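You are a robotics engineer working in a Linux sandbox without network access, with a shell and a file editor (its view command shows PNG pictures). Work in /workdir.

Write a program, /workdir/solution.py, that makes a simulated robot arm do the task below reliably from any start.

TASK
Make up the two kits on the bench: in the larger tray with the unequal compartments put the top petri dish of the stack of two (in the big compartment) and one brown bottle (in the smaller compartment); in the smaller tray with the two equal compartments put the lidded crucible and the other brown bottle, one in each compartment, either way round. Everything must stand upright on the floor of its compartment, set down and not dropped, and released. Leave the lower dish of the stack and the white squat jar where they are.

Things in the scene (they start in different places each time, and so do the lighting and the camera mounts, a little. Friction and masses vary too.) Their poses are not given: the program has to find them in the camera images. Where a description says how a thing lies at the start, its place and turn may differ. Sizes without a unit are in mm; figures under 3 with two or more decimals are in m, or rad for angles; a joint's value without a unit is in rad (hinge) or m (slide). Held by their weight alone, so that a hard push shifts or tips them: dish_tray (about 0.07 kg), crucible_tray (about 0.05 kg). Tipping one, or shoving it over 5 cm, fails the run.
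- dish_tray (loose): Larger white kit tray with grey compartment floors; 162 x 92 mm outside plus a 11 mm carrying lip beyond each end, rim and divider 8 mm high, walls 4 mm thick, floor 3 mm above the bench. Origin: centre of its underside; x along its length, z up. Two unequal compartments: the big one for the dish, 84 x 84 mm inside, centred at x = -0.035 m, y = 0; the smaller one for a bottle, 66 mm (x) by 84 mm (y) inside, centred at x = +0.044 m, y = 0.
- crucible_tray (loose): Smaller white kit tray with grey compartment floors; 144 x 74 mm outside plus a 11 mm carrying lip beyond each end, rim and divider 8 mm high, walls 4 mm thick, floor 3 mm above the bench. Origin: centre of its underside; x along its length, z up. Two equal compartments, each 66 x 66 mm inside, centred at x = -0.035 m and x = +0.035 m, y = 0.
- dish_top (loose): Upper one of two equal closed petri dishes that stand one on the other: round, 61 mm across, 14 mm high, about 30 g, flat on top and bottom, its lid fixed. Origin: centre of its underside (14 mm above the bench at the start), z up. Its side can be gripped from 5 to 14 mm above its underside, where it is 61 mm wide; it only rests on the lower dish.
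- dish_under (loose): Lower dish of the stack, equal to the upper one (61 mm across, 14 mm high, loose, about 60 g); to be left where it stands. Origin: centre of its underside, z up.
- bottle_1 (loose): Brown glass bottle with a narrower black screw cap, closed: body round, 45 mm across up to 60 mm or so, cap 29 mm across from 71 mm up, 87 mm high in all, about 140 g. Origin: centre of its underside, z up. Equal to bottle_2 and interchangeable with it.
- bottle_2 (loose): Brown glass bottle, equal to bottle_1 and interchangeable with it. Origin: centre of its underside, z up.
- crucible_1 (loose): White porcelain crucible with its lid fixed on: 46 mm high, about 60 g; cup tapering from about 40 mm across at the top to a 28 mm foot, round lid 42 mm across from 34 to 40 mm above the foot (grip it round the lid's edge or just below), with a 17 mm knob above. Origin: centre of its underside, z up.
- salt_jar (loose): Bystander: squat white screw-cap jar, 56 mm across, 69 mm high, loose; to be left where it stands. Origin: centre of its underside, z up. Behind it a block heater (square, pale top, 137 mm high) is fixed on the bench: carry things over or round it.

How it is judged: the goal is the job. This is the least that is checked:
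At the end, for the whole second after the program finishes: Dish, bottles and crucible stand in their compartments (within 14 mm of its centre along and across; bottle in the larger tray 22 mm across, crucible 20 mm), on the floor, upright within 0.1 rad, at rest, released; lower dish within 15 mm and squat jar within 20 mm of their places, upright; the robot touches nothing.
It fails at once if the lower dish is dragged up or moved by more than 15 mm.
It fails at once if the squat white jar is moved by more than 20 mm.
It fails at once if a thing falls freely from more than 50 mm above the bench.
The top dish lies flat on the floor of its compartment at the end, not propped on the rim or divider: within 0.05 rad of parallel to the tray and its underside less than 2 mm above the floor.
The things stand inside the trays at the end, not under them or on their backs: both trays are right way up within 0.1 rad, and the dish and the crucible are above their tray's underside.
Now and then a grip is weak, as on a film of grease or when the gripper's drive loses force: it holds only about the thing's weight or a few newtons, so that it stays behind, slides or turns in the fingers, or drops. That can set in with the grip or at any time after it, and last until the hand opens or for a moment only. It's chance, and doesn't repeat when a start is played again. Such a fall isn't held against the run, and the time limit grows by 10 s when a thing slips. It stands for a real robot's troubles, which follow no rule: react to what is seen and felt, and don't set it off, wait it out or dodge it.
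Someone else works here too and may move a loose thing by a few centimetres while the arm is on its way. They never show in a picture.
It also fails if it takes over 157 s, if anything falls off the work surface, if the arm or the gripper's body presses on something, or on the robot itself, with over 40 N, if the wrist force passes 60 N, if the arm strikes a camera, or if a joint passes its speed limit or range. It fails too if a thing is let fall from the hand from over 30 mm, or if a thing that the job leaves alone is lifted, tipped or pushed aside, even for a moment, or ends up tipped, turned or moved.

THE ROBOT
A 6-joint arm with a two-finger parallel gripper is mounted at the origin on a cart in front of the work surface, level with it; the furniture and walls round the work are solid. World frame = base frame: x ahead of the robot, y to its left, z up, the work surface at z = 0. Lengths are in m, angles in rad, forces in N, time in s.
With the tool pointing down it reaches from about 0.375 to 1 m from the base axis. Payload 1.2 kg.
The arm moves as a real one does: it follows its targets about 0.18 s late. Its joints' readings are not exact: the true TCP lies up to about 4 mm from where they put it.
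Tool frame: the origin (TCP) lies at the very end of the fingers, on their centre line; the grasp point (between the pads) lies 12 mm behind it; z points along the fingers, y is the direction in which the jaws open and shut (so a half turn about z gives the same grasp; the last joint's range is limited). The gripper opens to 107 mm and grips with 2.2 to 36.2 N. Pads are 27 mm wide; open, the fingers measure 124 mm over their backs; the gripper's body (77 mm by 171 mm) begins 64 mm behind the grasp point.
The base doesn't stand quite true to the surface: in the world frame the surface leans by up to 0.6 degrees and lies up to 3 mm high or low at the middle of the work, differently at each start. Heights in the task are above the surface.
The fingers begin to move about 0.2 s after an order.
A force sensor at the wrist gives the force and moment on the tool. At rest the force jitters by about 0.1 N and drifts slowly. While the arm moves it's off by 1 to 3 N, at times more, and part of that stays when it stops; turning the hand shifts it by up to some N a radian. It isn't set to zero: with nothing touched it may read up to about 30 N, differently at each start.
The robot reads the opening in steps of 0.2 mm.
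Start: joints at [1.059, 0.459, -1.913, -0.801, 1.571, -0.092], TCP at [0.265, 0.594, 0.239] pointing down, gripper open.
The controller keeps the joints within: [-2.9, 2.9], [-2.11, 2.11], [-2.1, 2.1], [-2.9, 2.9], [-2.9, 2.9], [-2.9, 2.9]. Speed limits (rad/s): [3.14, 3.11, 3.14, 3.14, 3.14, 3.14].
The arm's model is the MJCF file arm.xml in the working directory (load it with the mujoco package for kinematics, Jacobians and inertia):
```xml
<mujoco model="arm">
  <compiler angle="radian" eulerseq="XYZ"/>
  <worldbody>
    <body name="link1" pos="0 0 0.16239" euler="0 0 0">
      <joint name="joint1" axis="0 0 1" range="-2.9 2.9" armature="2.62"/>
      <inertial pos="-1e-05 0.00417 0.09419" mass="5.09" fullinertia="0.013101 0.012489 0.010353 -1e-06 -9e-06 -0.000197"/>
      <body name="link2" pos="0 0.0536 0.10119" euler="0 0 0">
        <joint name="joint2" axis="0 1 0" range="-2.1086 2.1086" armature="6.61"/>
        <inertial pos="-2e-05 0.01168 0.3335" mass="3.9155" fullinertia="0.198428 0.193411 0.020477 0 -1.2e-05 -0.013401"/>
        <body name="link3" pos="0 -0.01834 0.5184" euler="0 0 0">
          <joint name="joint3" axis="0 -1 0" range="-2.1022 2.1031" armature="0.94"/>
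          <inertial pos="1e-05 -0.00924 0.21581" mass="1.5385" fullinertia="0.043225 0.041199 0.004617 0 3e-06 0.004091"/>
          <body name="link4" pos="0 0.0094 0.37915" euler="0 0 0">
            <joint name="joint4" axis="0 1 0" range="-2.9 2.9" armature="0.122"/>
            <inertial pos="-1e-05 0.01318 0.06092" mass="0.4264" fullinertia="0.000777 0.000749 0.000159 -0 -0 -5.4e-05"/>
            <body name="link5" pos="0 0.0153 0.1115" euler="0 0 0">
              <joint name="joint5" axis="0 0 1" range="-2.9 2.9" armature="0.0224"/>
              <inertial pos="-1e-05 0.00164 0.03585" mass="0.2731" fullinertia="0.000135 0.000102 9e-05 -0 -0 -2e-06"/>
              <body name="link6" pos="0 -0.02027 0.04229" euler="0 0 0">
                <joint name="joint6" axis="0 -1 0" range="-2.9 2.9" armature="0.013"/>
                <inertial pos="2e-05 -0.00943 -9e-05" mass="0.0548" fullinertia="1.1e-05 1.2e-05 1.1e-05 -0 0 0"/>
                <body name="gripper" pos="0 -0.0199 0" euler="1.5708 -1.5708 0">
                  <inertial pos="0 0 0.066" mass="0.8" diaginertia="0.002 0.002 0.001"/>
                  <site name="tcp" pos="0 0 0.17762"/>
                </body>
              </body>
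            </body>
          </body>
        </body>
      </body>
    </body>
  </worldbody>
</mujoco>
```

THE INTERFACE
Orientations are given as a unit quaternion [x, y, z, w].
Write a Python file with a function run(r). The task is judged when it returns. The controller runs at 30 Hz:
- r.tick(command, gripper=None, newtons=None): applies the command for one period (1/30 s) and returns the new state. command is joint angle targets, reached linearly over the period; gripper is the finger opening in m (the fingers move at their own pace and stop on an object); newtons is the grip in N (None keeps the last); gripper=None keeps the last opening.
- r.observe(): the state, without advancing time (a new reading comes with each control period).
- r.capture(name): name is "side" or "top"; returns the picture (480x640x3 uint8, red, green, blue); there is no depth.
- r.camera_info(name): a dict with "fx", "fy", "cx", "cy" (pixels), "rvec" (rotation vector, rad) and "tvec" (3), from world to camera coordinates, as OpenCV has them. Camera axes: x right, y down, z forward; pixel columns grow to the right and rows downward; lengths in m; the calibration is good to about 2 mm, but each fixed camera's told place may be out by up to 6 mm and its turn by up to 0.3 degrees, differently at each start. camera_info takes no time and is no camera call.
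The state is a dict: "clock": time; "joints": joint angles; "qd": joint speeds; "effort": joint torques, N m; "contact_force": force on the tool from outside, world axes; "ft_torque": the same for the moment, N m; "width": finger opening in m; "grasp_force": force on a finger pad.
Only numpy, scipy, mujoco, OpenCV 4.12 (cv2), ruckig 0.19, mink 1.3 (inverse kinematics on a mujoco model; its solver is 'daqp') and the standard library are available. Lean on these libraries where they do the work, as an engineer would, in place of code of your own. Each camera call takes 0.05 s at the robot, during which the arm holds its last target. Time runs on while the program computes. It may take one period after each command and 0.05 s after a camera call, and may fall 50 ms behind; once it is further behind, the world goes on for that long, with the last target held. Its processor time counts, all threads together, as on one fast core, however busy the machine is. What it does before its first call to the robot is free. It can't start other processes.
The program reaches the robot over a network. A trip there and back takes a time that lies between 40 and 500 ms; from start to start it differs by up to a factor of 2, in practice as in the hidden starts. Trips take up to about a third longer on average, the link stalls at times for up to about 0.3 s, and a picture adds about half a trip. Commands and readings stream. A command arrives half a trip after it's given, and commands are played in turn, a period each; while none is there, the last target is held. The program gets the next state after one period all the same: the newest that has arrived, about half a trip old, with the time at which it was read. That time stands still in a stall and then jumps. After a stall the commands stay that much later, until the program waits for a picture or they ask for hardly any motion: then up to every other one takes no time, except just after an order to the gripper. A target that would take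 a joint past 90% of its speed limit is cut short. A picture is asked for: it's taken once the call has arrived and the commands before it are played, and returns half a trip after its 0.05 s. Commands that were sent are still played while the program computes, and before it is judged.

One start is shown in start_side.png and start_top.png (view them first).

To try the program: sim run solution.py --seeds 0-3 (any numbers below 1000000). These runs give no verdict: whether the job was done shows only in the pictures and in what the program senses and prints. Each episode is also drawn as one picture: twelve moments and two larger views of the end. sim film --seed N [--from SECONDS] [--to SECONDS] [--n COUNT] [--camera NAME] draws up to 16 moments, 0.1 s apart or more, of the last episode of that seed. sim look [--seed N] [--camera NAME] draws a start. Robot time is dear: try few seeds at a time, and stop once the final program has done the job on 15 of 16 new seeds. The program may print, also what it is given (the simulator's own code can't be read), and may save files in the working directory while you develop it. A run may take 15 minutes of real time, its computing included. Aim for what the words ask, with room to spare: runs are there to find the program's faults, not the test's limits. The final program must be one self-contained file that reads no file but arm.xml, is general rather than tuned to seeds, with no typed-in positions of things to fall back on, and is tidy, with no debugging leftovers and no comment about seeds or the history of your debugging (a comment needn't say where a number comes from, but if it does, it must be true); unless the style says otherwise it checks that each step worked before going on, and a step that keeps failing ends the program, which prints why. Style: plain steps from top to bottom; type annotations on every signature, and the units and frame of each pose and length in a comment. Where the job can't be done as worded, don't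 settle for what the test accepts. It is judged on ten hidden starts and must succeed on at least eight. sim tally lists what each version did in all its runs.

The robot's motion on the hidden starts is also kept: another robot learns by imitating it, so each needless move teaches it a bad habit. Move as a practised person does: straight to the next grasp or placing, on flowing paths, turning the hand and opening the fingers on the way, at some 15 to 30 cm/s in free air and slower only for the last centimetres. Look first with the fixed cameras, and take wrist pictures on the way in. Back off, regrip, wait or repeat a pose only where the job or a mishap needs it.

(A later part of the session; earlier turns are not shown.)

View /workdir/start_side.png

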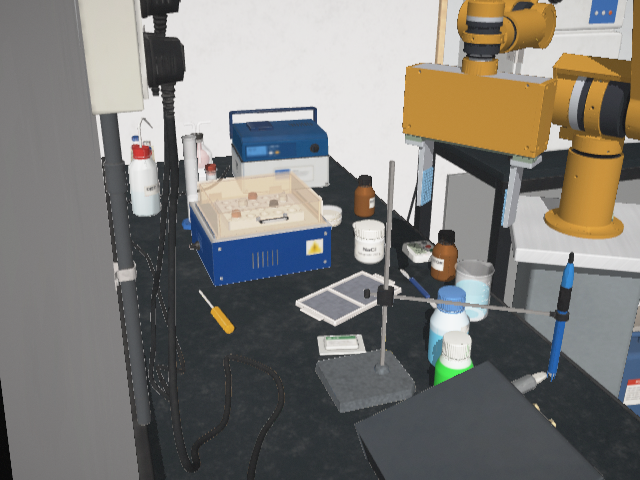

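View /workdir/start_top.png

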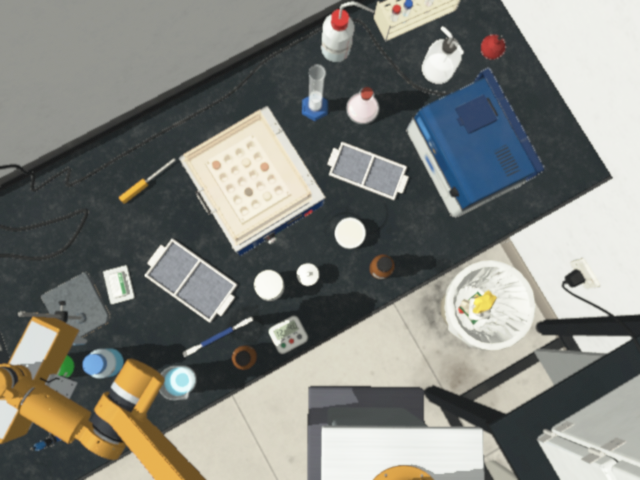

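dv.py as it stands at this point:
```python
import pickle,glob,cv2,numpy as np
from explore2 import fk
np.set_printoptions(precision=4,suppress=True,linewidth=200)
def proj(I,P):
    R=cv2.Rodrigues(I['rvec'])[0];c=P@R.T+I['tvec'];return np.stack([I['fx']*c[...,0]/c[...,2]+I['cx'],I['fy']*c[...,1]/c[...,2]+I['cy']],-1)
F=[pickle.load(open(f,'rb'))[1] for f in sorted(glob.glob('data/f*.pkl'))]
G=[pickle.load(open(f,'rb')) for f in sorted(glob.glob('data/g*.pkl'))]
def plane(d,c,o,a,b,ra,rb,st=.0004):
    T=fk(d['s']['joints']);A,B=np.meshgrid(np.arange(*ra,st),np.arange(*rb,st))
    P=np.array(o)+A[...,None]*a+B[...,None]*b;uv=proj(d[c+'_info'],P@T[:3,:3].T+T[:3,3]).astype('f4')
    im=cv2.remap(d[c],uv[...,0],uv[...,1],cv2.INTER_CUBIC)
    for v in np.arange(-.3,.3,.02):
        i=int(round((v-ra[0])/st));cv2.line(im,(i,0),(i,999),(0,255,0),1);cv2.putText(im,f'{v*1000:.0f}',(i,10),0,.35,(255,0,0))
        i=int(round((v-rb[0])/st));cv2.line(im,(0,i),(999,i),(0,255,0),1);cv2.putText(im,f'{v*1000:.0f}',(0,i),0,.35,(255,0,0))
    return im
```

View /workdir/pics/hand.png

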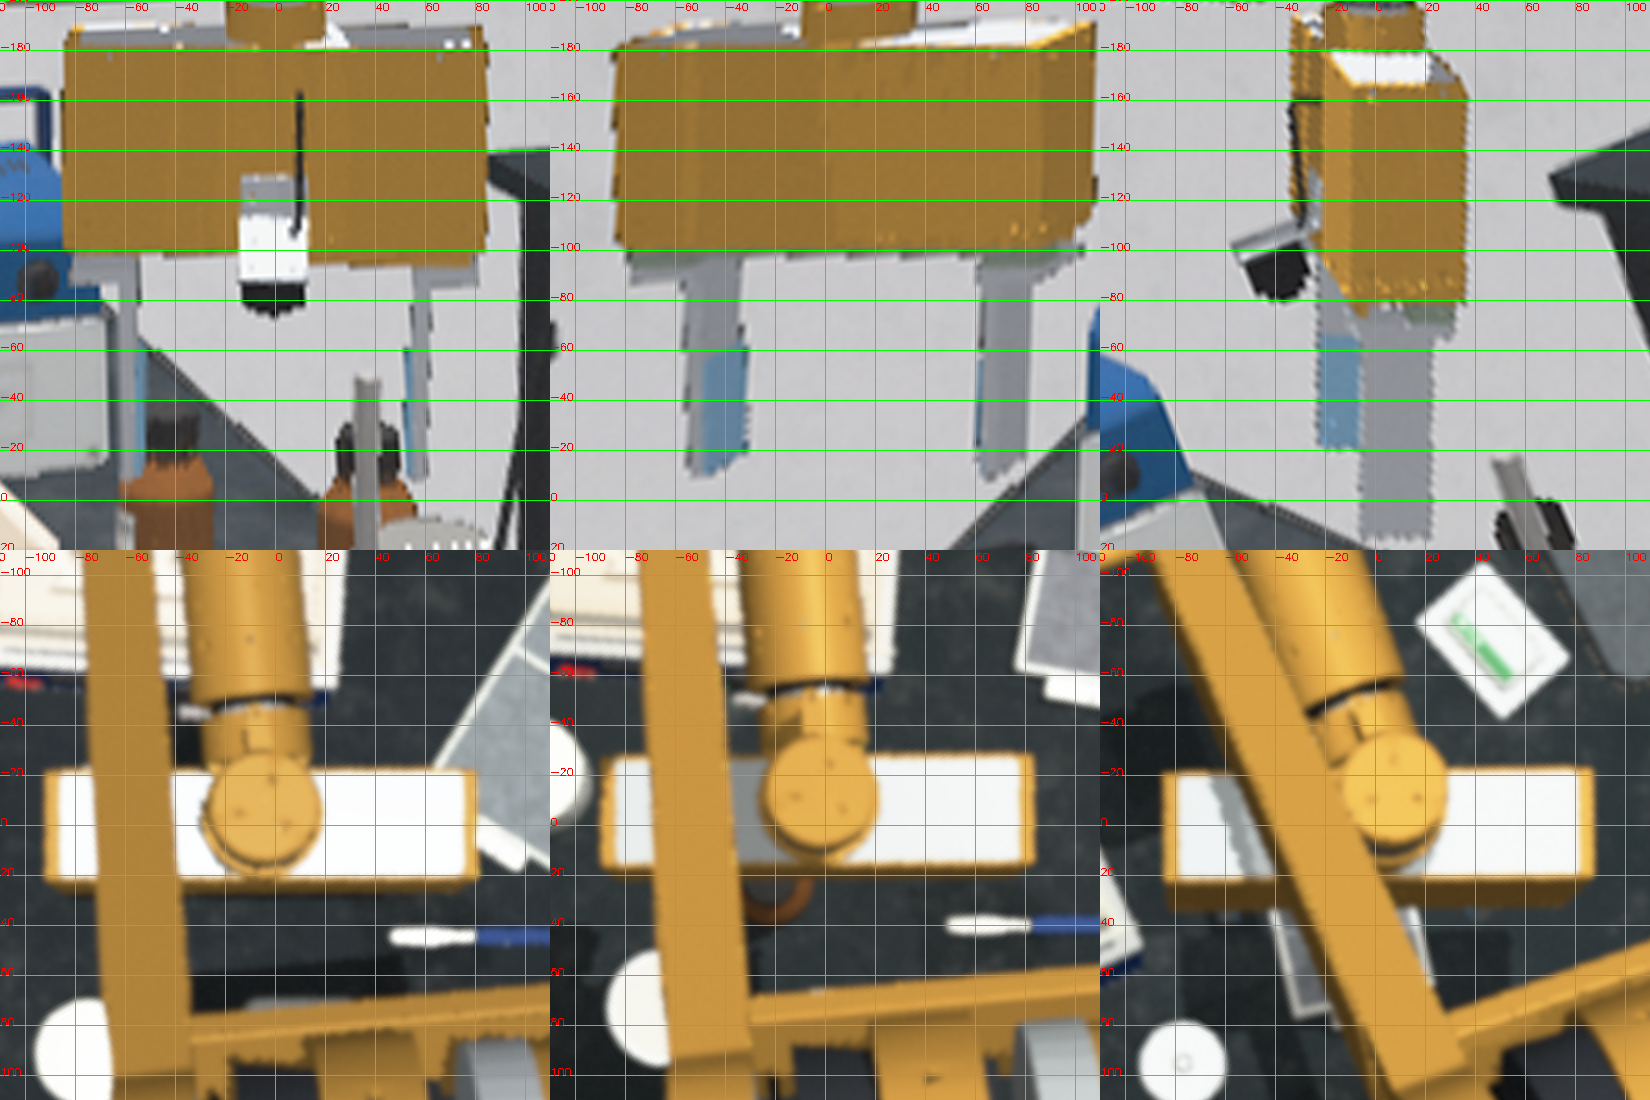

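```bash
cd /workdir; cat > arm_overlay.py <<'E'
from dv import *
import mujoco
M=mujoco.MjModel.from_xml_path('arm.xml');Dd=mujoco.MjData(M)
CAPS=[('link2',(0,-.07,0),(0,-.07,.5184),.04),('link2',(0,.09,0),(0,.09,.5184),.04),
('link3',(0,-.06,0),(0,.05,0),.06),('link3',(0,-.035,0),(0,-.035,.379),.028),('link4',(0,-.07,0),(0,.02,0),.034),('link4',(0,.015,0),(0,.015,.154),.03),('gripper',(0,0,-.05),(0,0,0),.026)]
o=[]
for k,i in ((0,1),(0,4),(0,6),(0,9),(1,2),(1,7),(2,5),(2,11),(2,0)):
    d=F[k][i];Dd.qpos[:]=d['s']['joints'];mujoco.mj_kinematics(M,Dd);im=d['top'].copy();I=d['top_info']
    R=cv2.Rodrigues(I['rvec'])[0]
    for b,a,c,r in CAPS:
        B=Dd.body(b);P=np.linspace(a,c,8)@B.xmat.reshape(3,3).T+B.xpos
        for p,u in zip(P,proj(I,P)): cv2.circle(im,tuple(u.astype(int)),int(r*I['fx']/(R@p+I['tvec'])[2]),(0,255,0),1)
    o.append(im)
cv2.imwrite('pics/arm.png',np.vstack([np.hstack(o[i:i+3]) for i in (0,3,6)])[...,::-1])
a=[cv2.resize(G[i]['side'][y:y+80,x:x+130],None,fx=7,fy=7,interpolation=cv2.INTER_CUBIC) for i,x,y in ((2,230,280),(6,270,260),(3,320,180),(4,320,160))]
cv2.imwrite('pics/zoom.png',np.vstack([np.hstack(a[:2]),np.hstack(a[2:])])[...,::-1])
E
python arm_overlay.py
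```

View /workdir/pics/arm.png

View /workdir/pics/zoom.png

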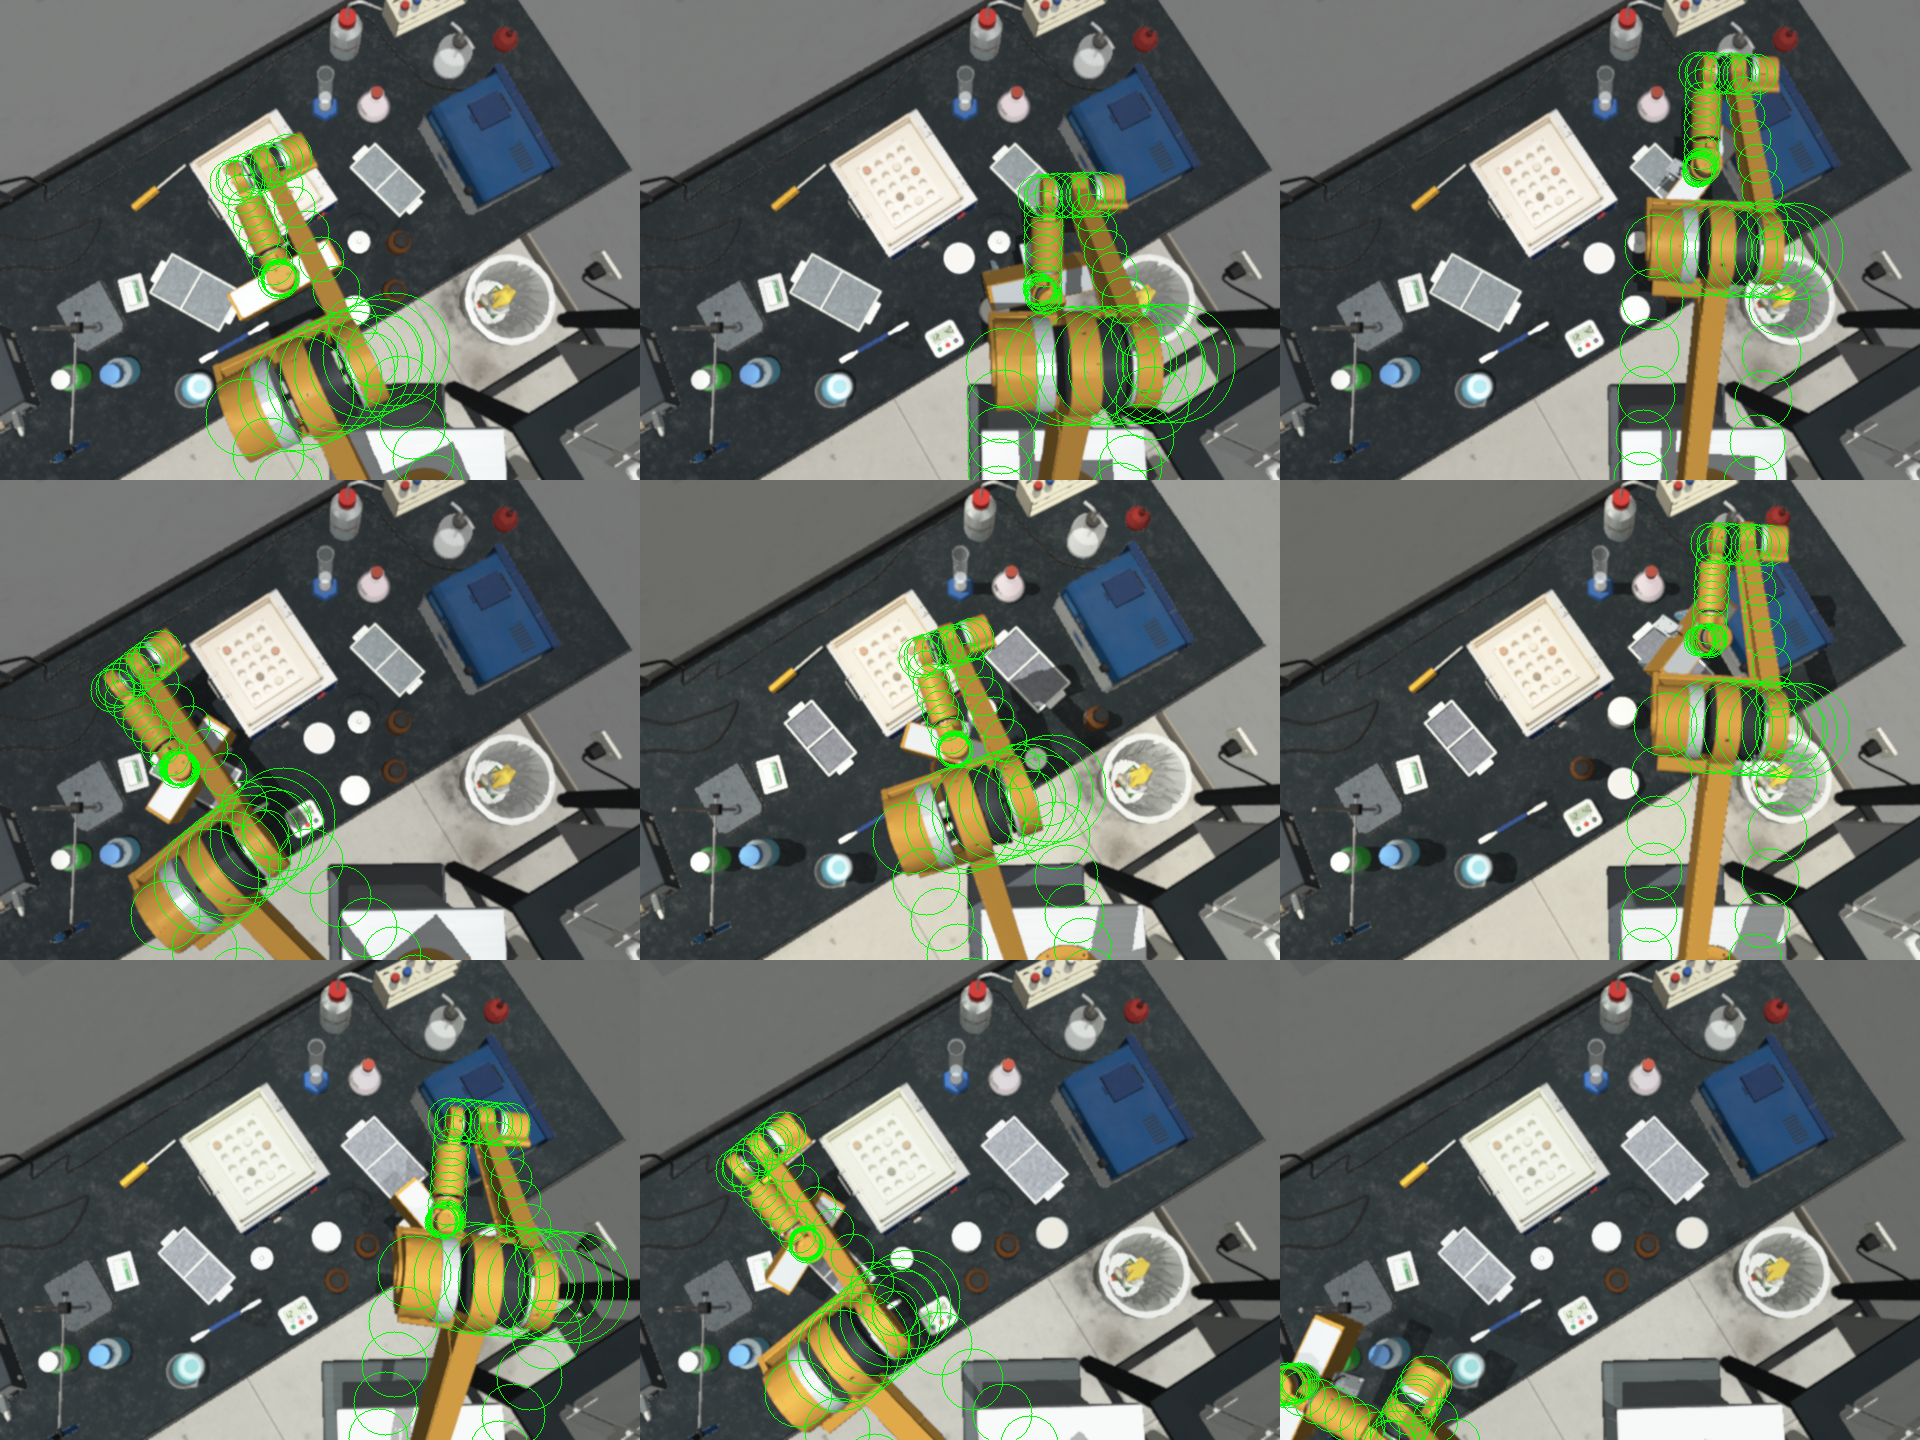

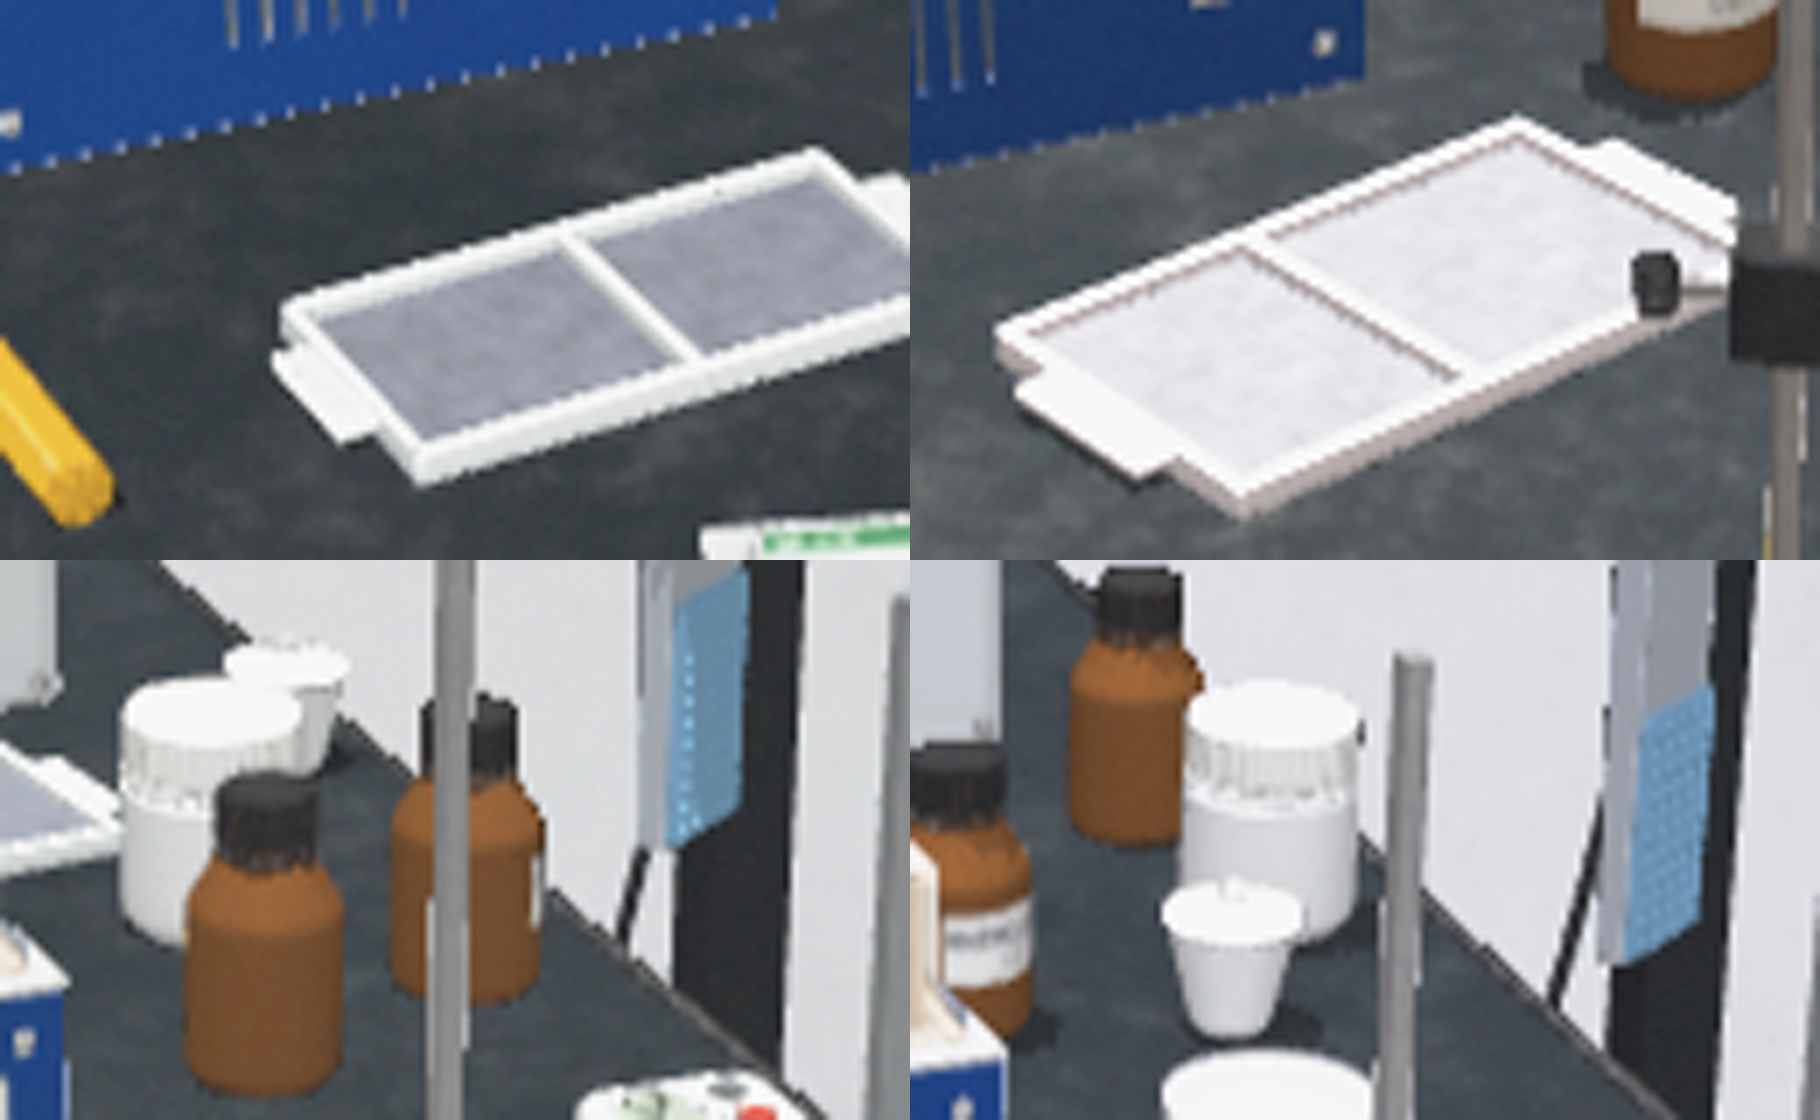

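```bash
cd /workdir; cat > part1.py <<'E'
"""Make up two kits: a petri dish and a bottle in one tray, a crucible and a bottle in the other.

Units are m, rad, N and s throughout. Unless a comment says otherwise, positions are in the world
frame (x ahead of the robot, y left, z up) and heights of things are above the bench.

A hand pose is the array [x, y, z, heading, lean]: the TCP in the world frame, the azimuth of the
tool's -x axis, and the angle by which the fingers lean from straight down towards that azimuth.
The jaws then open along a level line at right angles to the heading.
"""
import itertools
from dataclasses import dataclass, field
from typing import Any, Iterator

import cv2
import mink
import mujoco
import numpy as np
from scipy.ndimage import convolve1d, map_coordinates
from scipy.spatial.transform import Rotation

Array = np.ndarray


class StepFailed(Exception):
    """A step could not be done; the message says why."""


# ---------------------------------------------------------------- shapes


def box(low: tuple[float, ...], high: tuple[float, ...]) -> Array:
    """Corners (m) of a box between two opposite corners."""
    return np.array(list(itertools.product(*zip(low, high))))


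def drum(radius: float, z0: float, z1: float, count: int = 32) -> Array:
    """Points (m) on both rims of a cylinder about the z axis."""
    turn = np.arange(count) * 2 * np.pi / count
    return np.array([[radius * np.cos(a), radius * np.sin(a), z] for z in (z0, z1) for a in turn])


def lattice(low: tuple[float, ...], high: tuple[float, ...], counts: tuple[int, ...]) -> Array:
    """Evenly spread points (m) in a box."""
    return np.array(list(itertools.product(*map(np.linspace, low, high, counts))))


def planar(points: Array, pose: Array) -> Array:
    """Points (m, own frame) of something at pose [x, y, yaw], in the world frame."""
    return Rotation.from_euler("z", pose[2]).apply(points) + [pose[0], pose[1], 0.0]


def wrap(angle: float) -> float:
    """The same angle (rad) between -pi and pi."""
    return (angle + np.pi) % (2 * np.pi) - np.pi


@dataclass(frozen=True, eq=False)
class Kind:
    """What is known of a sort of thing. Lengths in m, in its own frame (centre of its underside)."""

    name: str
    colour: str  # the picture channel in which it stands out from the bench
    shape: Array  # convex solid that gives its outline
    height: float
    grip_height: float = 0.0  # of the fingertips
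    grip_width: float = 0.0
    opening: float = 0.0  # of the jaws, to come down round it
    release: float = 0.0  # of the jaws, to let it go
    leans: tuple[float, ...] = ()  # rad, with which the hand may hold it
    compartments: tuple[tuple[float, float, float], ...] = ()  # centre x, half length, half width

    @property
    def radius(self) -> float:
        """Half its width (m)."""
        return float(self.shape[:, 1].max())


BOTTLE = Kind("bottle", "brown", drum(0.0225, 0.002, 0.057), 0.087, 0.074, 0.029, 0.074, 0.050, (0.0, 0.17, 0.35))
CRUCIBLE = Kind("crucible", "white", drum(0.021, 0.034, 0.038), 0.046, 0.024, 0.042, 0.084, 0.058, (0.0, 0.17, 0.35))
DISH = Kind("dish", "white", drum(0.0305, 0.0, 0.014), 0.014, 0.007, 0.061, 0.096, 0.068, (0.0, 0.12))
JAR = Kind("jar", "white", drum(0.028, 0.0, 0.069), 0.069)
DISH_TRAY = Kind("dish tray", "white", box((-0.081, -0.046, 0), (0.081, 0.046, 0.008)), 0.008,
                 compartments=((-0.035, 0.042, 0.042), (0.044, 0.033, 0.042)))
CRUCIBLE_TRAY = Kind("crucible tray", "white", box((-0.072, -0.037, 0), (0.072, 0.037, 0.008)), 0.008,
                     compartments=((-0.035, 0.033, 0.033), (0.035, 0.033, 0.033)))
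BOTTLE_CAP = drum(0.0145, 0.071, 0.087)  # m, bottle frame
TRAY_FLOOR = 0.003  # m above the bench
TRAY_LIP = 0.011  # m beyond each end
HEATER_HEIGHT = 0.137  # m above the bench
WORK_RADII = (0.33, 0.76)  # m from the base axis: where the hand can take or set down a thing

# The hand, in the tool frame (m). The white plate on its back shows where it truly is in a picture.
HAND_BODY = box((-0.0225, -0.0855, -0.172), (0.0225, 0.0855, -0.090))
HAND_PLATE = box((-0.021, -0.080, -0.172), (0.021, 0.080, -0.172))
HAND_BRACKET = box((-0.058, -0.016, -0.125), (-0.020, 0.016, -0.076))
FINGER_HALF_WIDTH = 0.0135
FINGER_THICKNESS = 0.0085
FINGER_LENGTH = 0.076

# Convex solids round the arm's parts (m, in the frames of the named bodies): what can hide things.
ARM_SOLIDS = (
    ("link2", box((-0.035, -0.015, 0.0), (0.035, 0.035, 0.518))),
    ("link3", drum(0.060, -0.058, 0.118, 12)[:, [0, 2, 1]]),
    ("link3", box((-0.024, -0.054, 0.0), (0.024, -0.020, 0.379))),
    ("link4", drum(0.034, -0.092, 0.038, 12)[:, [0, 2, 1]]),
    ("link4", drum(0.028, 0.0, 0.178, 12) + [0.0, 0.015, 0.0]),
    ("gripper", drum(0.025, -0.065, 0.005, 12)),
)


@dataclass(eq=False)
class Thing:
    """A loose thing, as last seen."""

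    kind: Kind
    pose: Array  # [x, y, yaw], world frame
    base: float = 0.0  # m, its underside above the bench


# ---------------------------------------------------------------- the arm's model


def hand_frame(pose: Array) -> tuple[Array, Array]:
    """Rotation matrices and positions (m) of the tool in the world, for one or many hand poses."""
    angles = np.stack([pose[..., 3], np.pi - pose[..., 4]], axis=-1)
    return Rotation.from_euler("ZY", angles).as_matrix(), pose[..., :3]


def finger_boxes(opening: float) -> list[Array]:
    """Corners of both fingers (m, tool frame) at an opening (m)."""
    return [box((-FINGER_HALF_WIDTH, side * opening / 2, -FINGER_LENGTH),
                (FINGER_HALF_WIDTH, side * (opening / 2 + FINGER_THICKNESS), 0.0)) for side in (-1, 1)]


class Model:
    """Kinematics of the arm."""

    LIMITS = np.array([2.85, 2.06, 2.07, 2.86, 2.85, 2.85])  # rad, a little inside the controller's

    def __init__(self) -> None:
        self.config = mink.Configuration(mujoco.MjModel.from_xml_path("arm.xml"))
        self.task = mink.FrameTask("tcp", "site", position_cost=1.0, orientation_cost=0.3)

    def tool(self, joints: Array) -> tuple[Array, Array]:
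        """Rotation matrix and position (m) of the tool in the world."""
        self.config.update(joints)
        site = self.config.data.site("tcp")
        return site.xmat.reshape(3, 3).copy(), site.xpos.copy()

    def solve(self, pose: Array, guess: Array, rounds: int = 2) -> Array | None:
        """Joint angles near the guess for a hand pose, or None if it is out of reach."""
        rotation, position = hand_frame(pose)
        self.task.set_target(mink.SE3.from_rotation_and_translation(mink.SO3.from_matrix(rotation), position))
        self.config.update(guess)
        for _ in range(rounds):
            self.config.integrate_inplace(mink.solve_ik(self.config, [self.task], 1.0, "daqp", 1e-6), 1.0)
        reached = np.linalg.norm(self.task.compute_error(self.config)) < 5e-4
        return self.config.q.copy() if reached and np.all(np.abs(self.config.q) < self.LIMITS) else None

    def solve_afresh(self, pose: Array) -> Array | None:
        """Joint angles for a hand pose with the wrist turned back towards the base.

        With the wrist pointing outwards, as at the start, the elbow's range keeps the hand beyond 0.61 m.
        """
        azimuth = np.arctan2(pose[1], pose[0])
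        return self.solve(pose, np.array([azimuth, 0.9, -1.4, 2.2, -np.pi / 2, wrap(azimuth - pose[3])]), 5)

    def arm_solids(self, joints: Array) -> list[Array]:
        """Solids round the arm without its hand (m, world frame)."""
        self.config.update(joints)
        bodies = [(self.config.data.body(name), points) for name, points in ARM_SOLIDS]
        return [points @ body.xmat.reshape(3, 3).T + body.xpos for body, points in bodies]

    def hand_solids(self, joints: Array, opening: float) -> list[Array]:
        """Solids round the hand (m, world frame)."""
        rotation, position = self.tool(joints)
        return [points @ rotation.T + position for points in (HAND_BODY, HAND_BRACKET, *finger_boxes(opening))]


# ---------------------------------------------------------------- cameras and outlines

PICTURE_SIZE = (480, 640)  # rows, columns


@dataclass
class Outline:
    """Samples of a solid's silhouette."""

    points: Array  # m, world frame
    pixels: Array
    normals: Array  # in the picture, from where the channel is high to where it is low

    def __getitem__(self, keep: Array) -> "Outline":
        return Outline(self.points[keep], self.pixels[keep], self.normals[keep])

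    def __add__(self, other: "Outline") -> "Outline":
        return Outline(*(np.concatenate(pair) for pair in zip(vars(self).values(), vars(other).values())))

    def __len__(self) -> int:
        return len(self.points)


class Camera:
    """A fixed camera. Its told pose is corrected so that it sees the hand where the joints put it."""

    DOUBT = np.array([0.003] * 3 + [0.004] * 3)  # of the told turn (rad) and place (m)

    def __init__(self, info: dict[str, Any]) -> None:
        self.focal = np.array([info["fx"], info["fy"]])
        self.middle = np.array([info["cx"], info["cy"]])
        self.told = cv2.Rodrigues(np.asarray(info["rvec"], float))[0], np.asarray(info["tvec"], float)
        self.rotation, self.shift = self.told  # world to camera
        self.correction = np.zeros(6)  # turn (rad) and shift (m) in the camera frame
        self.information = np.diag(self.DOUBT ** -2.0)

    def project(self, points: Array) -> Array:
        """Pixels of points (m, world frame)."""
        local = points @ self.rotation.T + self.shift
        return local[..., :2] / local[..., 2:] * self.focal + self.middle

    def unproject(self, pixels: Array, z: float) -> Array:
        """Points (m, world frame) at height z that show at the pixels."""
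        flat = (pixels - self.middle) / self.focal
        rays = np.concatenate([flat, np.ones_like(flat[..., :1])], axis=-1) @ self.rotation
        centre = -self.shift @ self.rotation
        return centre + rays * (z - centre[2]) / rays[..., 2:]

    def slopes(self, outline: Outline, motions: list[Array]) -> Array:
        """Pixels that each sample moves along its normal, per unit of each motion (m, world frame)."""
        step = 1e-4
        return np.stack([((self.project(outline.points + step * motion) - outline.pixels) * outline.normals).sum(1)
                         for motion in motions], axis=1) / step

    def own_slopes(self, outline: Outline) -> Array:
        """As slopes, for the six terms of the camera's correction."""
        local = outline.points @ self.rotation.T + self.shift
        turns = [np.cross(axis, local) @ self.rotation for axis in np.eye(3)]
        return self.slopes(outline, turns + list(self.rotation))

    def correct(self, step: Array) -> None:
        """Add a turn (rad) and a shift (m), both in the camera frame, to the correction."""
        self.correction = self.correction + step
        turn = Rotation.from_rotvec(self.correction[:3]).as_matrix()
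        self.rotation, self.shift = turn @ self.told[0], turn @ self.told[1] + self.correction[3:]

    def outline(self, solid: Array) -> Outline:
        """Silhouette of a convex solid (m, world frame), sampled every two or three pixels."""
        corners = solid[cv2.convexHull(self.project(solid).astype(np.float32), returnPoints=False).ravel()]
        sides = np.roll(corners, -1, axis=0) - corners
        along = self.project(corners + sides) - self.project(corners)
        lengths = np.linalg.norm(along, axis=1)
        counts = np.maximum(1, lengths // 2).astype(int)
        side = np.repeat(np.arange(len(corners)), counts)
        shares = np.concatenate([(np.arange(n) + 0.5) / n for n in counts])
        points = corners[side] + sides[side] * shares[:, None]
        return Outline(points, self.project(points), (along[:, ::-1] * [1, -1] / lengths[:, None])[side])

    def cover(self, solids: list[Array], margin: int = 2) -> Array:
        """Mask of the pixels that convex solids (m, world frame) cover, widened by a margin in pixels."""
        mask = np.zeros(PICTURE_SIZE, np.uint8)
        for solid in solids:
            hull = cv2.convexHull(np.round(self.project(solid)).astype(np.int32))
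            cv2.fillConvexPoly(mask, hull, 1)
            cv2.polylines(mask, [hull], True, 1, 2 * margin + 1)
        return mask > 0


def in_view(pixels: Array, hidden: Array) -> Array:
    """Which pixels lie in the picture and outside the mask of what is hidden."""
    column, row = np.round(pixels).astype(int).T
    inside = (column > 5) & (column < PICTURE_SIZE[1] - 6) & (row > 5) & (row < PICTURE_SIZE[0] - 6)
    return inside & ~hidden[row.clip(0, PICTURE_SIZE[0] - 1), column.clip(0, PICTURE_SIZE[1] - 1)]


class Picture:
    """One picture, as channels in which white and brown (or orange) things stand out."""

    LEAST_EDGE = {"white": 12.0, "brown": 2.5}  # levels per pixel; half a shadowed thing's edge or less

    def __init__(self, camera: Camera, rgb: Array, hidden: Array) -> None:
        self.camera, self.rgb, self.hidden = camera, rgb, hidden
        red, green, blue = cv2.split(rgb.astype(np.float32))
        self.channels = {"white": np.minimum(np.minimum(red, green), blue), "brown": red - blue}

    def edges(self, outline: Outline, colour: str, reach: float) -> tuple[Outline, Array]:
        """The samples with an edge within reach (pixels), and how far along the normal it lies."""
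        steps = np.arange(-reach - 1.0, reach + 1.01, 0.5)
        lines = outline.pixels[:, None] + outline.normals[:, None] * steps[:, None]
        values = map_coordinates(self.channels[colour], [lines[..., 1], lines[..., 0]], order=1, mode="nearest")
        fall = values[:, :-2] - values[:, 2:]
        rows, best = np.arange(len(fall)), fall[:, 1:-1].argmax(axis=1) + 1
        before, peak, after = (fall[rows, best + k] for k in (-1, 0, 1))
        offsets = steps[best + 1] + 0.25 * (after - before) / np.maximum(2 * peak - before - after, 1e-6)
        found = (peak > self.LEAST_EDGE[colour]) & (peak >= np.maximum(before, after))
        return outline[found], offsets[found]


def robust_step(slopes: Array, offsets: Array, prior: Array, pull: Array | float = 0.0,
                scale: float = 0.5) -> tuple[Array, Array]:
    """Least squares step that shrugs off stray edges, and the samples' weights.

    prior is the information already held and pull its gradient; scale is the edges' noise in pixels.
    """
    weights = np.ones(len(offsets))
    for _ in range(5):
        weighted = slopes.T * weights / scale ** 2
        step = np.linalg.solve(weighted @ slopes + prior, weighted @ offsets + pull)
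        weights = 1 / (1 + ((offsets - slopes @ step) / 0.6) ** 2)
    return step, weights


def solid_of(thing: Thing) -> Array:
    """The solid that gives a thing's outline (m, world frame)."""
    return planar(thing.kind.shape + [0, 0, thing.base], thing.pose)


def outline_from_above(camera: Camera, thing: Thing) -> Outline:
    """The edges of a thing that show clearly in the top picture."""
    outline = camera.outline(solid_of(thing))
    if thing.kind is BOTTLE:
        cap = camera.outline(planar(BOTTLE_CAP + [0, 0, thing.base], thing.pose))
        middle = cap.pixels.mean(axis=0)
        gap = np.linalg.norm(outline.pixels - middle, axis=1) - np.linalg.norm(cap.pixels - middle, axis=1).mean()
        facing = gap[(cap.normals @ outline.normals.T).argmax(axis=1)]
        cap.normals = -cap.normals
        return outline[gap > 2.5] + cap[facing > 2.5]  # only where some glass shows round the cap
    if thing.kind.compartments:
        across = planar(outline.points - [*thing.pose[:2], 0], np.array([0, 0, -thing.pose[2]]))[:, 1]
        return outline[np.abs(across) > 0.6 * thing.kind.radius]  # the lips cover the middle of the ends
    top = outline.points.copy()
    top[:, 2] = top[:, 2].max()
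    foot = top * [1, 1, 0] if thing.kind is DISH else outline.points
    wall = ((camera.project(foot) - camera.project(top)) * outline.normals).sum(axis=1)
    return outline[wall < 0.8]  # where a shaded wall shows, the edge is smeared


def fit(picture: Picture, thing: Thing) -> tuple[Thing, float]:
    """The thing slid onto the nearby edges of a top picture, and the share of its visible outline that fits."""
    camera, colour = picture.camera, thing.kind.colour
    for reach in (3.5, 2.0, 1.5):
        outline = outline_from_above(camera, thing)
        outline = outline[in_view(outline.pixels, picture.hidden)]
        found, offsets = picture.edges(outline, colour, reach)
        swing = np.cross([0, 0, 1.0], found.points - [*thing.pose[:2], 0]) * bool(thing.kind.compartments)
        slopes = camera.slopes(found, [np.eye(3)[0], np.eye(3)[1], swing])
        step, weights = robust_step(slopes, offsets, np.diag(np.array([0.002, 0.002, 0.02]) ** -2.0))
        thing = Thing(thing.kind, thing.pose + step, thing.base)
    return thing, float((weights > 0.4).sum() / max(len(outline), 1))


def visible_share(camera: Camera, thing: Thing, hidden: Array) -> float:
    """How much of a thing's outline is in view, in the direction in which that is least."""
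    outline = outline_from_above(camera, thing)
    seen = outline.normals[in_view(outline.pixels, hidden)]
    shares = np.linalg.eigvals(np.linalg.solve(outline.normals.T @ outline.normals, seen.T @ seen))
    return float(shares.real.min())


def search(picture: Picture, thing: Thing, span: float, yaws: Array, count: int) -> list[tuple[Thing, float]]:
    """Fits of a thing at the best few places within span (m) of where it is, best first."""
    camera, channel = picture.camera, picture.channels[thing.kind.colour]
    gradient = np.stack([cv2.Sobel(channel, cv2.CV_32F, *order, scale=-1 / 8) for order in ((1, 0), (0, 1))])
    gradient = gradient[:, ::2, ::2] / (np.hypot(*gradient[:, ::2, ::2]) + Picture.LEAST_EDGE[thing.kind.colour])
    gradient *= ~picture.hidden[::2, ::2]
    top = thing.base + thing.kind.shape[:, 2].max()
    centre = camera.project(np.array([*thing.pose[:2], top]))
    half = int(np.linalg.norm(camera.project(np.array([thing.pose[0], thing.pose[1] + span, top])) - centre) / 2)
    pad = half + 40
    gradient = np.pad(gradient, ((0, 0), (pad, pad), (pad, pad)))
    scores = np.zeros((len(yaws), 2 * half + 1, 2 * half + 1), np.float32)
    for score, yaw in zip(scores, yaws):
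        outline = outline_from_above(camera, Thing(thing.kind, np.array([*thing.pose[:2], yaw]), thing.base))
        outline = outline[::max(1, len(outline) // 24)]
        for (column, row), normal in zip(np.round(outline.pixels / 2).astype(int) + 40, outline.normals.tolist()):
            window = gradient[:, row:row + 2 * half + 1, column:column + 2 * half + 1]
            score += window[0] * (normal[0] / len(outline)) + window[1] * (normal[1] / len(outline))
    best = scores.max(axis=0)
    fits = []
    for _ in range(count):
        row, column = np.unravel_index(best.argmax(), best.shape)
        place = camera.unproject(centre + 2 * np.array([column - half, row - half]), top)
        pose = np.array([*place[:2], yaws[scores[:, row, column].argmax()]])
        fits.append(fit(picture, Thing(thing.kind, pose, thing.base)))
        cv2.circle(best, (int(column), int(row)), 8, -1.0, -1)
    return sorted(fits, key=lambda pair: -pair[1])
E
cat > t1.py <<'E'
from dv import G,F
from part1 import *
import time
np.set_printoptions(precision=4,suppress=True,linewidth=200)
m=Model()
for i,d in enumerate(G):
    cam=Camera(d['top_info']);q=d['s']['joints']
    pic=Picture(cam,d['top'],cam.cover(m.arm_solids(q)+m.hand_solids(q,.107)))
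    print('---',i)
    for k,b,y,n in ((DISH_TRAY,0,np.arange(0,np.pi,.1),3),(CRUCIBLE_TRAY,0,np.arange(0,np.pi,.1),3),(BOTTLE,0,[0],5),(CRUCIBLE,0,[0],4),(DISH,.014,[0],5),(JAR,0,[0],5)):
        t=time.process_time();c=cam.unproject(cam.middle,0)
        r=search(pic,Thing(k,np.array([c[0],c[1],0]),b),.45,y,n)
        print(k.name,f'{time.process_time()-t:.3f}',[(th.pose.round(3).tolist(),round(s,2)) for th,s in r])
E
python t1.py
```

```text
--- 0
dish tray 0.071 [([0.441, 0.433, 1.313], 1.0), ([0.449, 0.466, 1.313], 0.65), ([0.43, 0.392, 1.313], 0.6)]
crucible tray 0.069 [([0.653, 0.078, 0.938], 1.0), ([0.672, 0.103, 0.938], 0.64), ([0.326, -0.209, 2.096], 0.46)]
bottle 0.016 [([0.56, 0.103, 0.0], 1.0), ([0.412, 0.195, 0.0], 1.0), ([0.241, 0.435, 0.0], 0.42), ([0.609, 0.566, 0.0], 0.22), ([0.779, 0.085, 0.0], 0.19)]
crucible 0.010 [([0.498, 0.006, 0.0], 0.97), ([0.329, 0.251, 0.0], 0.44), ([0.236, 0.438, 0.0], 0.42), ([0.78, 0.084, 0.0], 0.32)]
dish 0.012 [([0.504, 0.194, 0.0], 1.0), ([0.879, -0.065, 0.0], 0.84), ([0.793, 0.089, 0.0], 0.62), ([0.268, 0.604, 0.0], 0.57), ([0.454, 0.266, 0.0], 0.29)]
jar 0.013 [([0.451, 0.263, 0.0], 1.0), ([0.502, 0.194, 0.0], 0.65), ([0.269, 0.59, 0.0], 0.59), ([0.865, -0.057, 0.0], 0.55), ([0.427, 0.56, 0.0], 0.38)]
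--- 1
dish tray 0.065 [([0.438, 0.421, 1.06], 1.0), ([0.653, 0.237, 0.568], 0.61), ([0.692, 0.262, 0.567], 0.54)]
crucible tray 0.084 [([0.649, 0.052, 0.762], 1.0), ([0.624, 0.028, 0.761], 0.65), ([0.733, 0.319, 2.142], 0.57)]
bottle 0.024 [([0.515, 0.036, 0.0], 0.9), ([0.419, 0.047, 0.0], 0.84), ([0.243, 0.422, 0.0], 0.4), ([0.661, -0.242, 0.0], 0.36), ([0.612, 0.554, 0.0], 0.22)]
crucible 0.017 [([0.518, 0.115, 0.0], 0.76), ([0.245, 0.427, 0.0], 0.41), ([0.344, 0.217, 0.0], 0.41), ([0.789, 0.069, 0.0], 0.35)]
dish 0.018 [([0.488, 0.194, 0.0], 1.0), ([0.888, -0.079, 0.0], 0.7), ([0.799, 0.078, 0.0], 0.45), ([0.384, 0.124, 0.0], 0.44), ([0.244, 0.436, 0.0], 0.17)]
jar 0.018 [([0.383, 0.126, 0.0], 0.96), ([0.486, 0.194, 0.0], 0.73), ([0.873, -0.072, 0.0], 0.52), ([0.428, 0.547, 0.0], 0.38), ([0.243, 0.414, 0.0], 0.38)]
--- 2
dish tray 0.078 [([0.632, 0.051, 0.711], 1.0), ([0.611, 0.033, 0.71], 0.7), ([0.717, 0.279, 0.565], 0.59)]
crucible tray 0.090 [([0.503, 0.477, 0.689], 1.0), ([0.477, 0.455, 0.686], 0.62), ([0.74, 0.325, 2.136], 0.55)]
bottle 0.024 [([0.522, -0.078, 0.0], 0.9), ([0.431, 0.23, 0.0], 0.87), ([0.534, 0.325, 0.0], 0.44), ([0.248, 0.43, 0.0], 0.44), ([0.618, 0.561, 0.0], 0.25)]
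crucible 0.017 [([0.445, 0.045, 0.0], 0.82), ([0.273, 0.609, 0.0], 0.41), ([0.246, 0.437, 0.0], 0.38), ([0.349, 0.225, 0.0], 0.29)]
dish 0.017 [([0.4, 0.15, 0.0], 1.0), ([0.543, 0.147, 0.0], 0.67), ([0.891, -0.074, 0.0], 0.6), ([0.804, 0.085, 0.0], 0.45), ([0.277, 0.599, 0.0], 0.45)]
jar 0.018 [([0.539, 0.148, 0.0], 0.92), ([0.876, -0.067, 0.0], 0.48), ([0.4, 0.15, 0.0], 0.43), ([0.434, 0.555, 0.0], 0.38), ([0.243, 0.425, 0.0], 0.35)]
--- 3
dish tray 0.072 [([0.623, 0.029, 0.657], 0.99), ([0.656, 0.055, 0.659], 0.64), ([0.658, 0.24, 0.566], 0.58)]
crucible tray 0.063 [([0.507, 0.477, 1.156], 0.97), ([0.739, 0.322, 2.133], 0.56), ([0.233, -0.219, 2.094], 0.38)]
bottle 0.015 [([0.413, 0.107, 0.0], 0.99), ([0.462, 0.18, 0.0], 0.97), ([0.248, 0.431, 0.0], 0.44), ([0.421, 0.559, 0.0], 0.29), ([0.619, 0.561, 0.0], 0.2)]
crucible 0.011 [([0.491, -0.067, 0.0], 1.0), ([0.348, 0.224, 0.0], 0.41), ([0.8, 0.096, 0.0], 0.38), ([0.249, 0.436, 0.0], 0.35)]
dish 0.011 [([0.414, 0.316, 0.0], 1.0), ([0.497, 0.068, 0.0], 0.67), ([0.889, -0.076, 0.0], 0.63), ([0.276, 0.599, 0.0], 0.56), ([0.803, 0.082, 0.0], 0.38)]
jar 0.011 [([0.495, 0.071, 0.0], 0.96), ([0.414, 0.315, 0.0], 0.57), ([0.252, 0.424, 0.0], 0.4), ([0.875, -0.068, 0.0], 0.39), ([0.435, 0.555, 0.0], 0.38)]
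--- 4
dish tray 0.052 [([0.646, 0.056, 0.916], 1.0), ([0.668, 0.085, 0.916], 0.65), ([0.621, 0.024, 0.915], 0.62)]
crucible tray 0.062 [([0.447, 0.409, 0.883], 1.0), ([0.472, 0.44, 0.883], 0.6), ([0.735, 0.323, 2.138], 0.56)]
bottle 0.014 [([0.544, 0.116, 0.0], 0.86), ([0.52, -0.057, 0.0], 0.85), ([0.243, 0.425, 0.0], 0.46), ([0.624, 0.545, 0.0], 0.25), ([0.984, 0.14, 0.0], 0.2)]
crucible 0.010 [([0.464, 0.098, 0.0], 1.0), ([0.179, -0.067, 0.0], 0.44), ([0.238, 0.427, 0.0], 0.38), ([0.345, 0.221, 0.0], 0.32)]
dish 0.010 [([0.436, 0.208, 0.0], 1.0), ([0.889, -0.076, 0.0], 0.7), ([0.468, 0.009, 0.0], 0.67), ([0.801, 0.08, 0.0], 0.5), ([0.976, 0.135, 0.0], 0.5)]
jar 0.010 [([0.465, 0.013, 0.0], 0.96), ([0.435, 0.208, 0.0], 0.58), ([0.874, -0.07, 0.0], 0.55), ([0.243, 0.418, 0.0], 0.38), ([0.429, 0.551, 0.0], 0.35)]
--- 5
dish tray 0.054 [([0.628, 0.049, 0.703], 1.0), ([0.652, 0.07, 0.704], 0.67), ([0.597, 0.023, 0.704], 0.62)]
crucible tray 0.064 [([1.019, -0.035, 2.017], 0.72), ([0.727, 0.323, 2.132], 0.56), ([0.226, -0.221, 2.09], 0.39)]
bottle 0.015 [([0.389, 0.156, 0.0], 1.0), ([0.454, 0.096, 0.0], 0.81), ([0.241, 0.431, 0.0], 0.44), ([0.61, 0.56, 0.0], 0.18), ([1.003, -0.003, 0.0], 0.17)]
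crucible 0.010 [([0.437, 0.298, 0.0], 0.91), ([0.339, 0.225, 0.0], 0.44), ([0.328, 0.247, 0.0], 0.41), ([0.241, 0.436, 0.0], 0.26)]
dish 0.011 [([0.478, 0.005, 0.0], 1.0), ([0.878, -0.074, 0.0], 0.75), ([0.965, 0.134, 0.0], 0.5), ([0.474, 0.172, 0.0], 0.45), ([0.791, 0.083, 0.0], 0.43)]
jar 0.011 [([0.472, 0.173, 0.0], 1.0), ([0.475, 0.009, 0.0], 0.74), ([0.864, -0.066, 0.0], 0.5), ([0.247, 0.426, 0.0], 0.44), ([0.426, 0.554, 0.0], 0.38)]
--- 6
dish tray 0.049 [([0.464, 0.439, 0.845], 1.0), ([0.44, 0.411, 0.846], 0.63), ([0.709, 0.276, 0.562], 0.61)]
crucible tray 0.058 [([0.648, 0.047, 0.677], 1.0), ([0.621, 0.024, 0.678], 0.65), ([0.676, 0.069, 0.677], 0.63)]
bottle 0.016 [([0.432, 0.145, 0.0], 0.9), ([0.407, 0.299, 0.0], 0.85), ([0.624, 0.544, 0.0], 0.23), ([0.396, -0.132, 0.0], 0.17), ([0.92, -0.185, 0.0], 0.12)]
crucible 0.011 [([0.441, 0.218, 0.0], 0.94), ([0.239, 0.431, 0.0], 0.41), ([0.178, -0.054, 0.0], 0.41), ([0.343, 0.223, 0.0], 0.38)]
dish 0.011 [([0.452, -0.004, 0.0], 1.0), ([0.881, -0.074, 0.0], 1.0), ([0.793, 0.082, 0.0], 0.6), ([0.52, 0.16, 0.0], 0.54), ([0.43, 0.565, 0.0], 0.33)]
jar 0.011 [([0.516, 0.16, 0.0], 0.92), ([0.449, -0.0, 0.0], 0.87), ([0.866, -0.066, 0.0], 0.52), ([0.245, 0.42, 0.0], 0.46), ([0.429, 0.552, 0.0], 0.35)]
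--- 7
dish tray 0.051 [([0.465, 0.42, 0.81], 1.0), ([0.655, 0.241, 0.568], 0.56), ([0.697, 0.268, 0.568], 0.55)]
crucible tray 0.059 [([0.702, 0.095, 1.225], 1.0), ([0.69, 0.062, 1.223], 0.64), ([0.229, -0.223, 2.1], 0.49)]
bottle 0.016 [([0.292, 0.306, 0.0], 0.9), ([0.432, 0.09, 0.0], 0.84), ([0.245, 0.427, 0.0], 0.44), ([0.663, -0.238, 0.0], 0.29), ([0.614, 0.562, 0.0], 0.2)]
crucible 0.011 [([0.453, 0.259, 0.0], 0.91), ([0.241, 0.43, 0.0], 0.38), ([0.346, 0.222, 0.0], 0.38), ([0.791, 0.074, 0.0], 0.35)]
dish 0.011 [([0.452, 0.173, 0.0], 1.0), ([0.89, -0.073, 0.0], 0.89), ([0.979, 0.135, 0.0], 0.75), ([0.538, 0.123, 0.0], 0.58), ([0.801, 0.082, 0.0], 0.52)]
jar 0.011 [([0.534, 0.125, 0.0], 0.91), ([0.451, 0.174, 0.0], 0.64), ([0.875, -0.066, 0.0], 0.58), ([0.249, 0.42, 0.0], 0.4), ([0.431, 0.554, 0.0], 0.37)]
```

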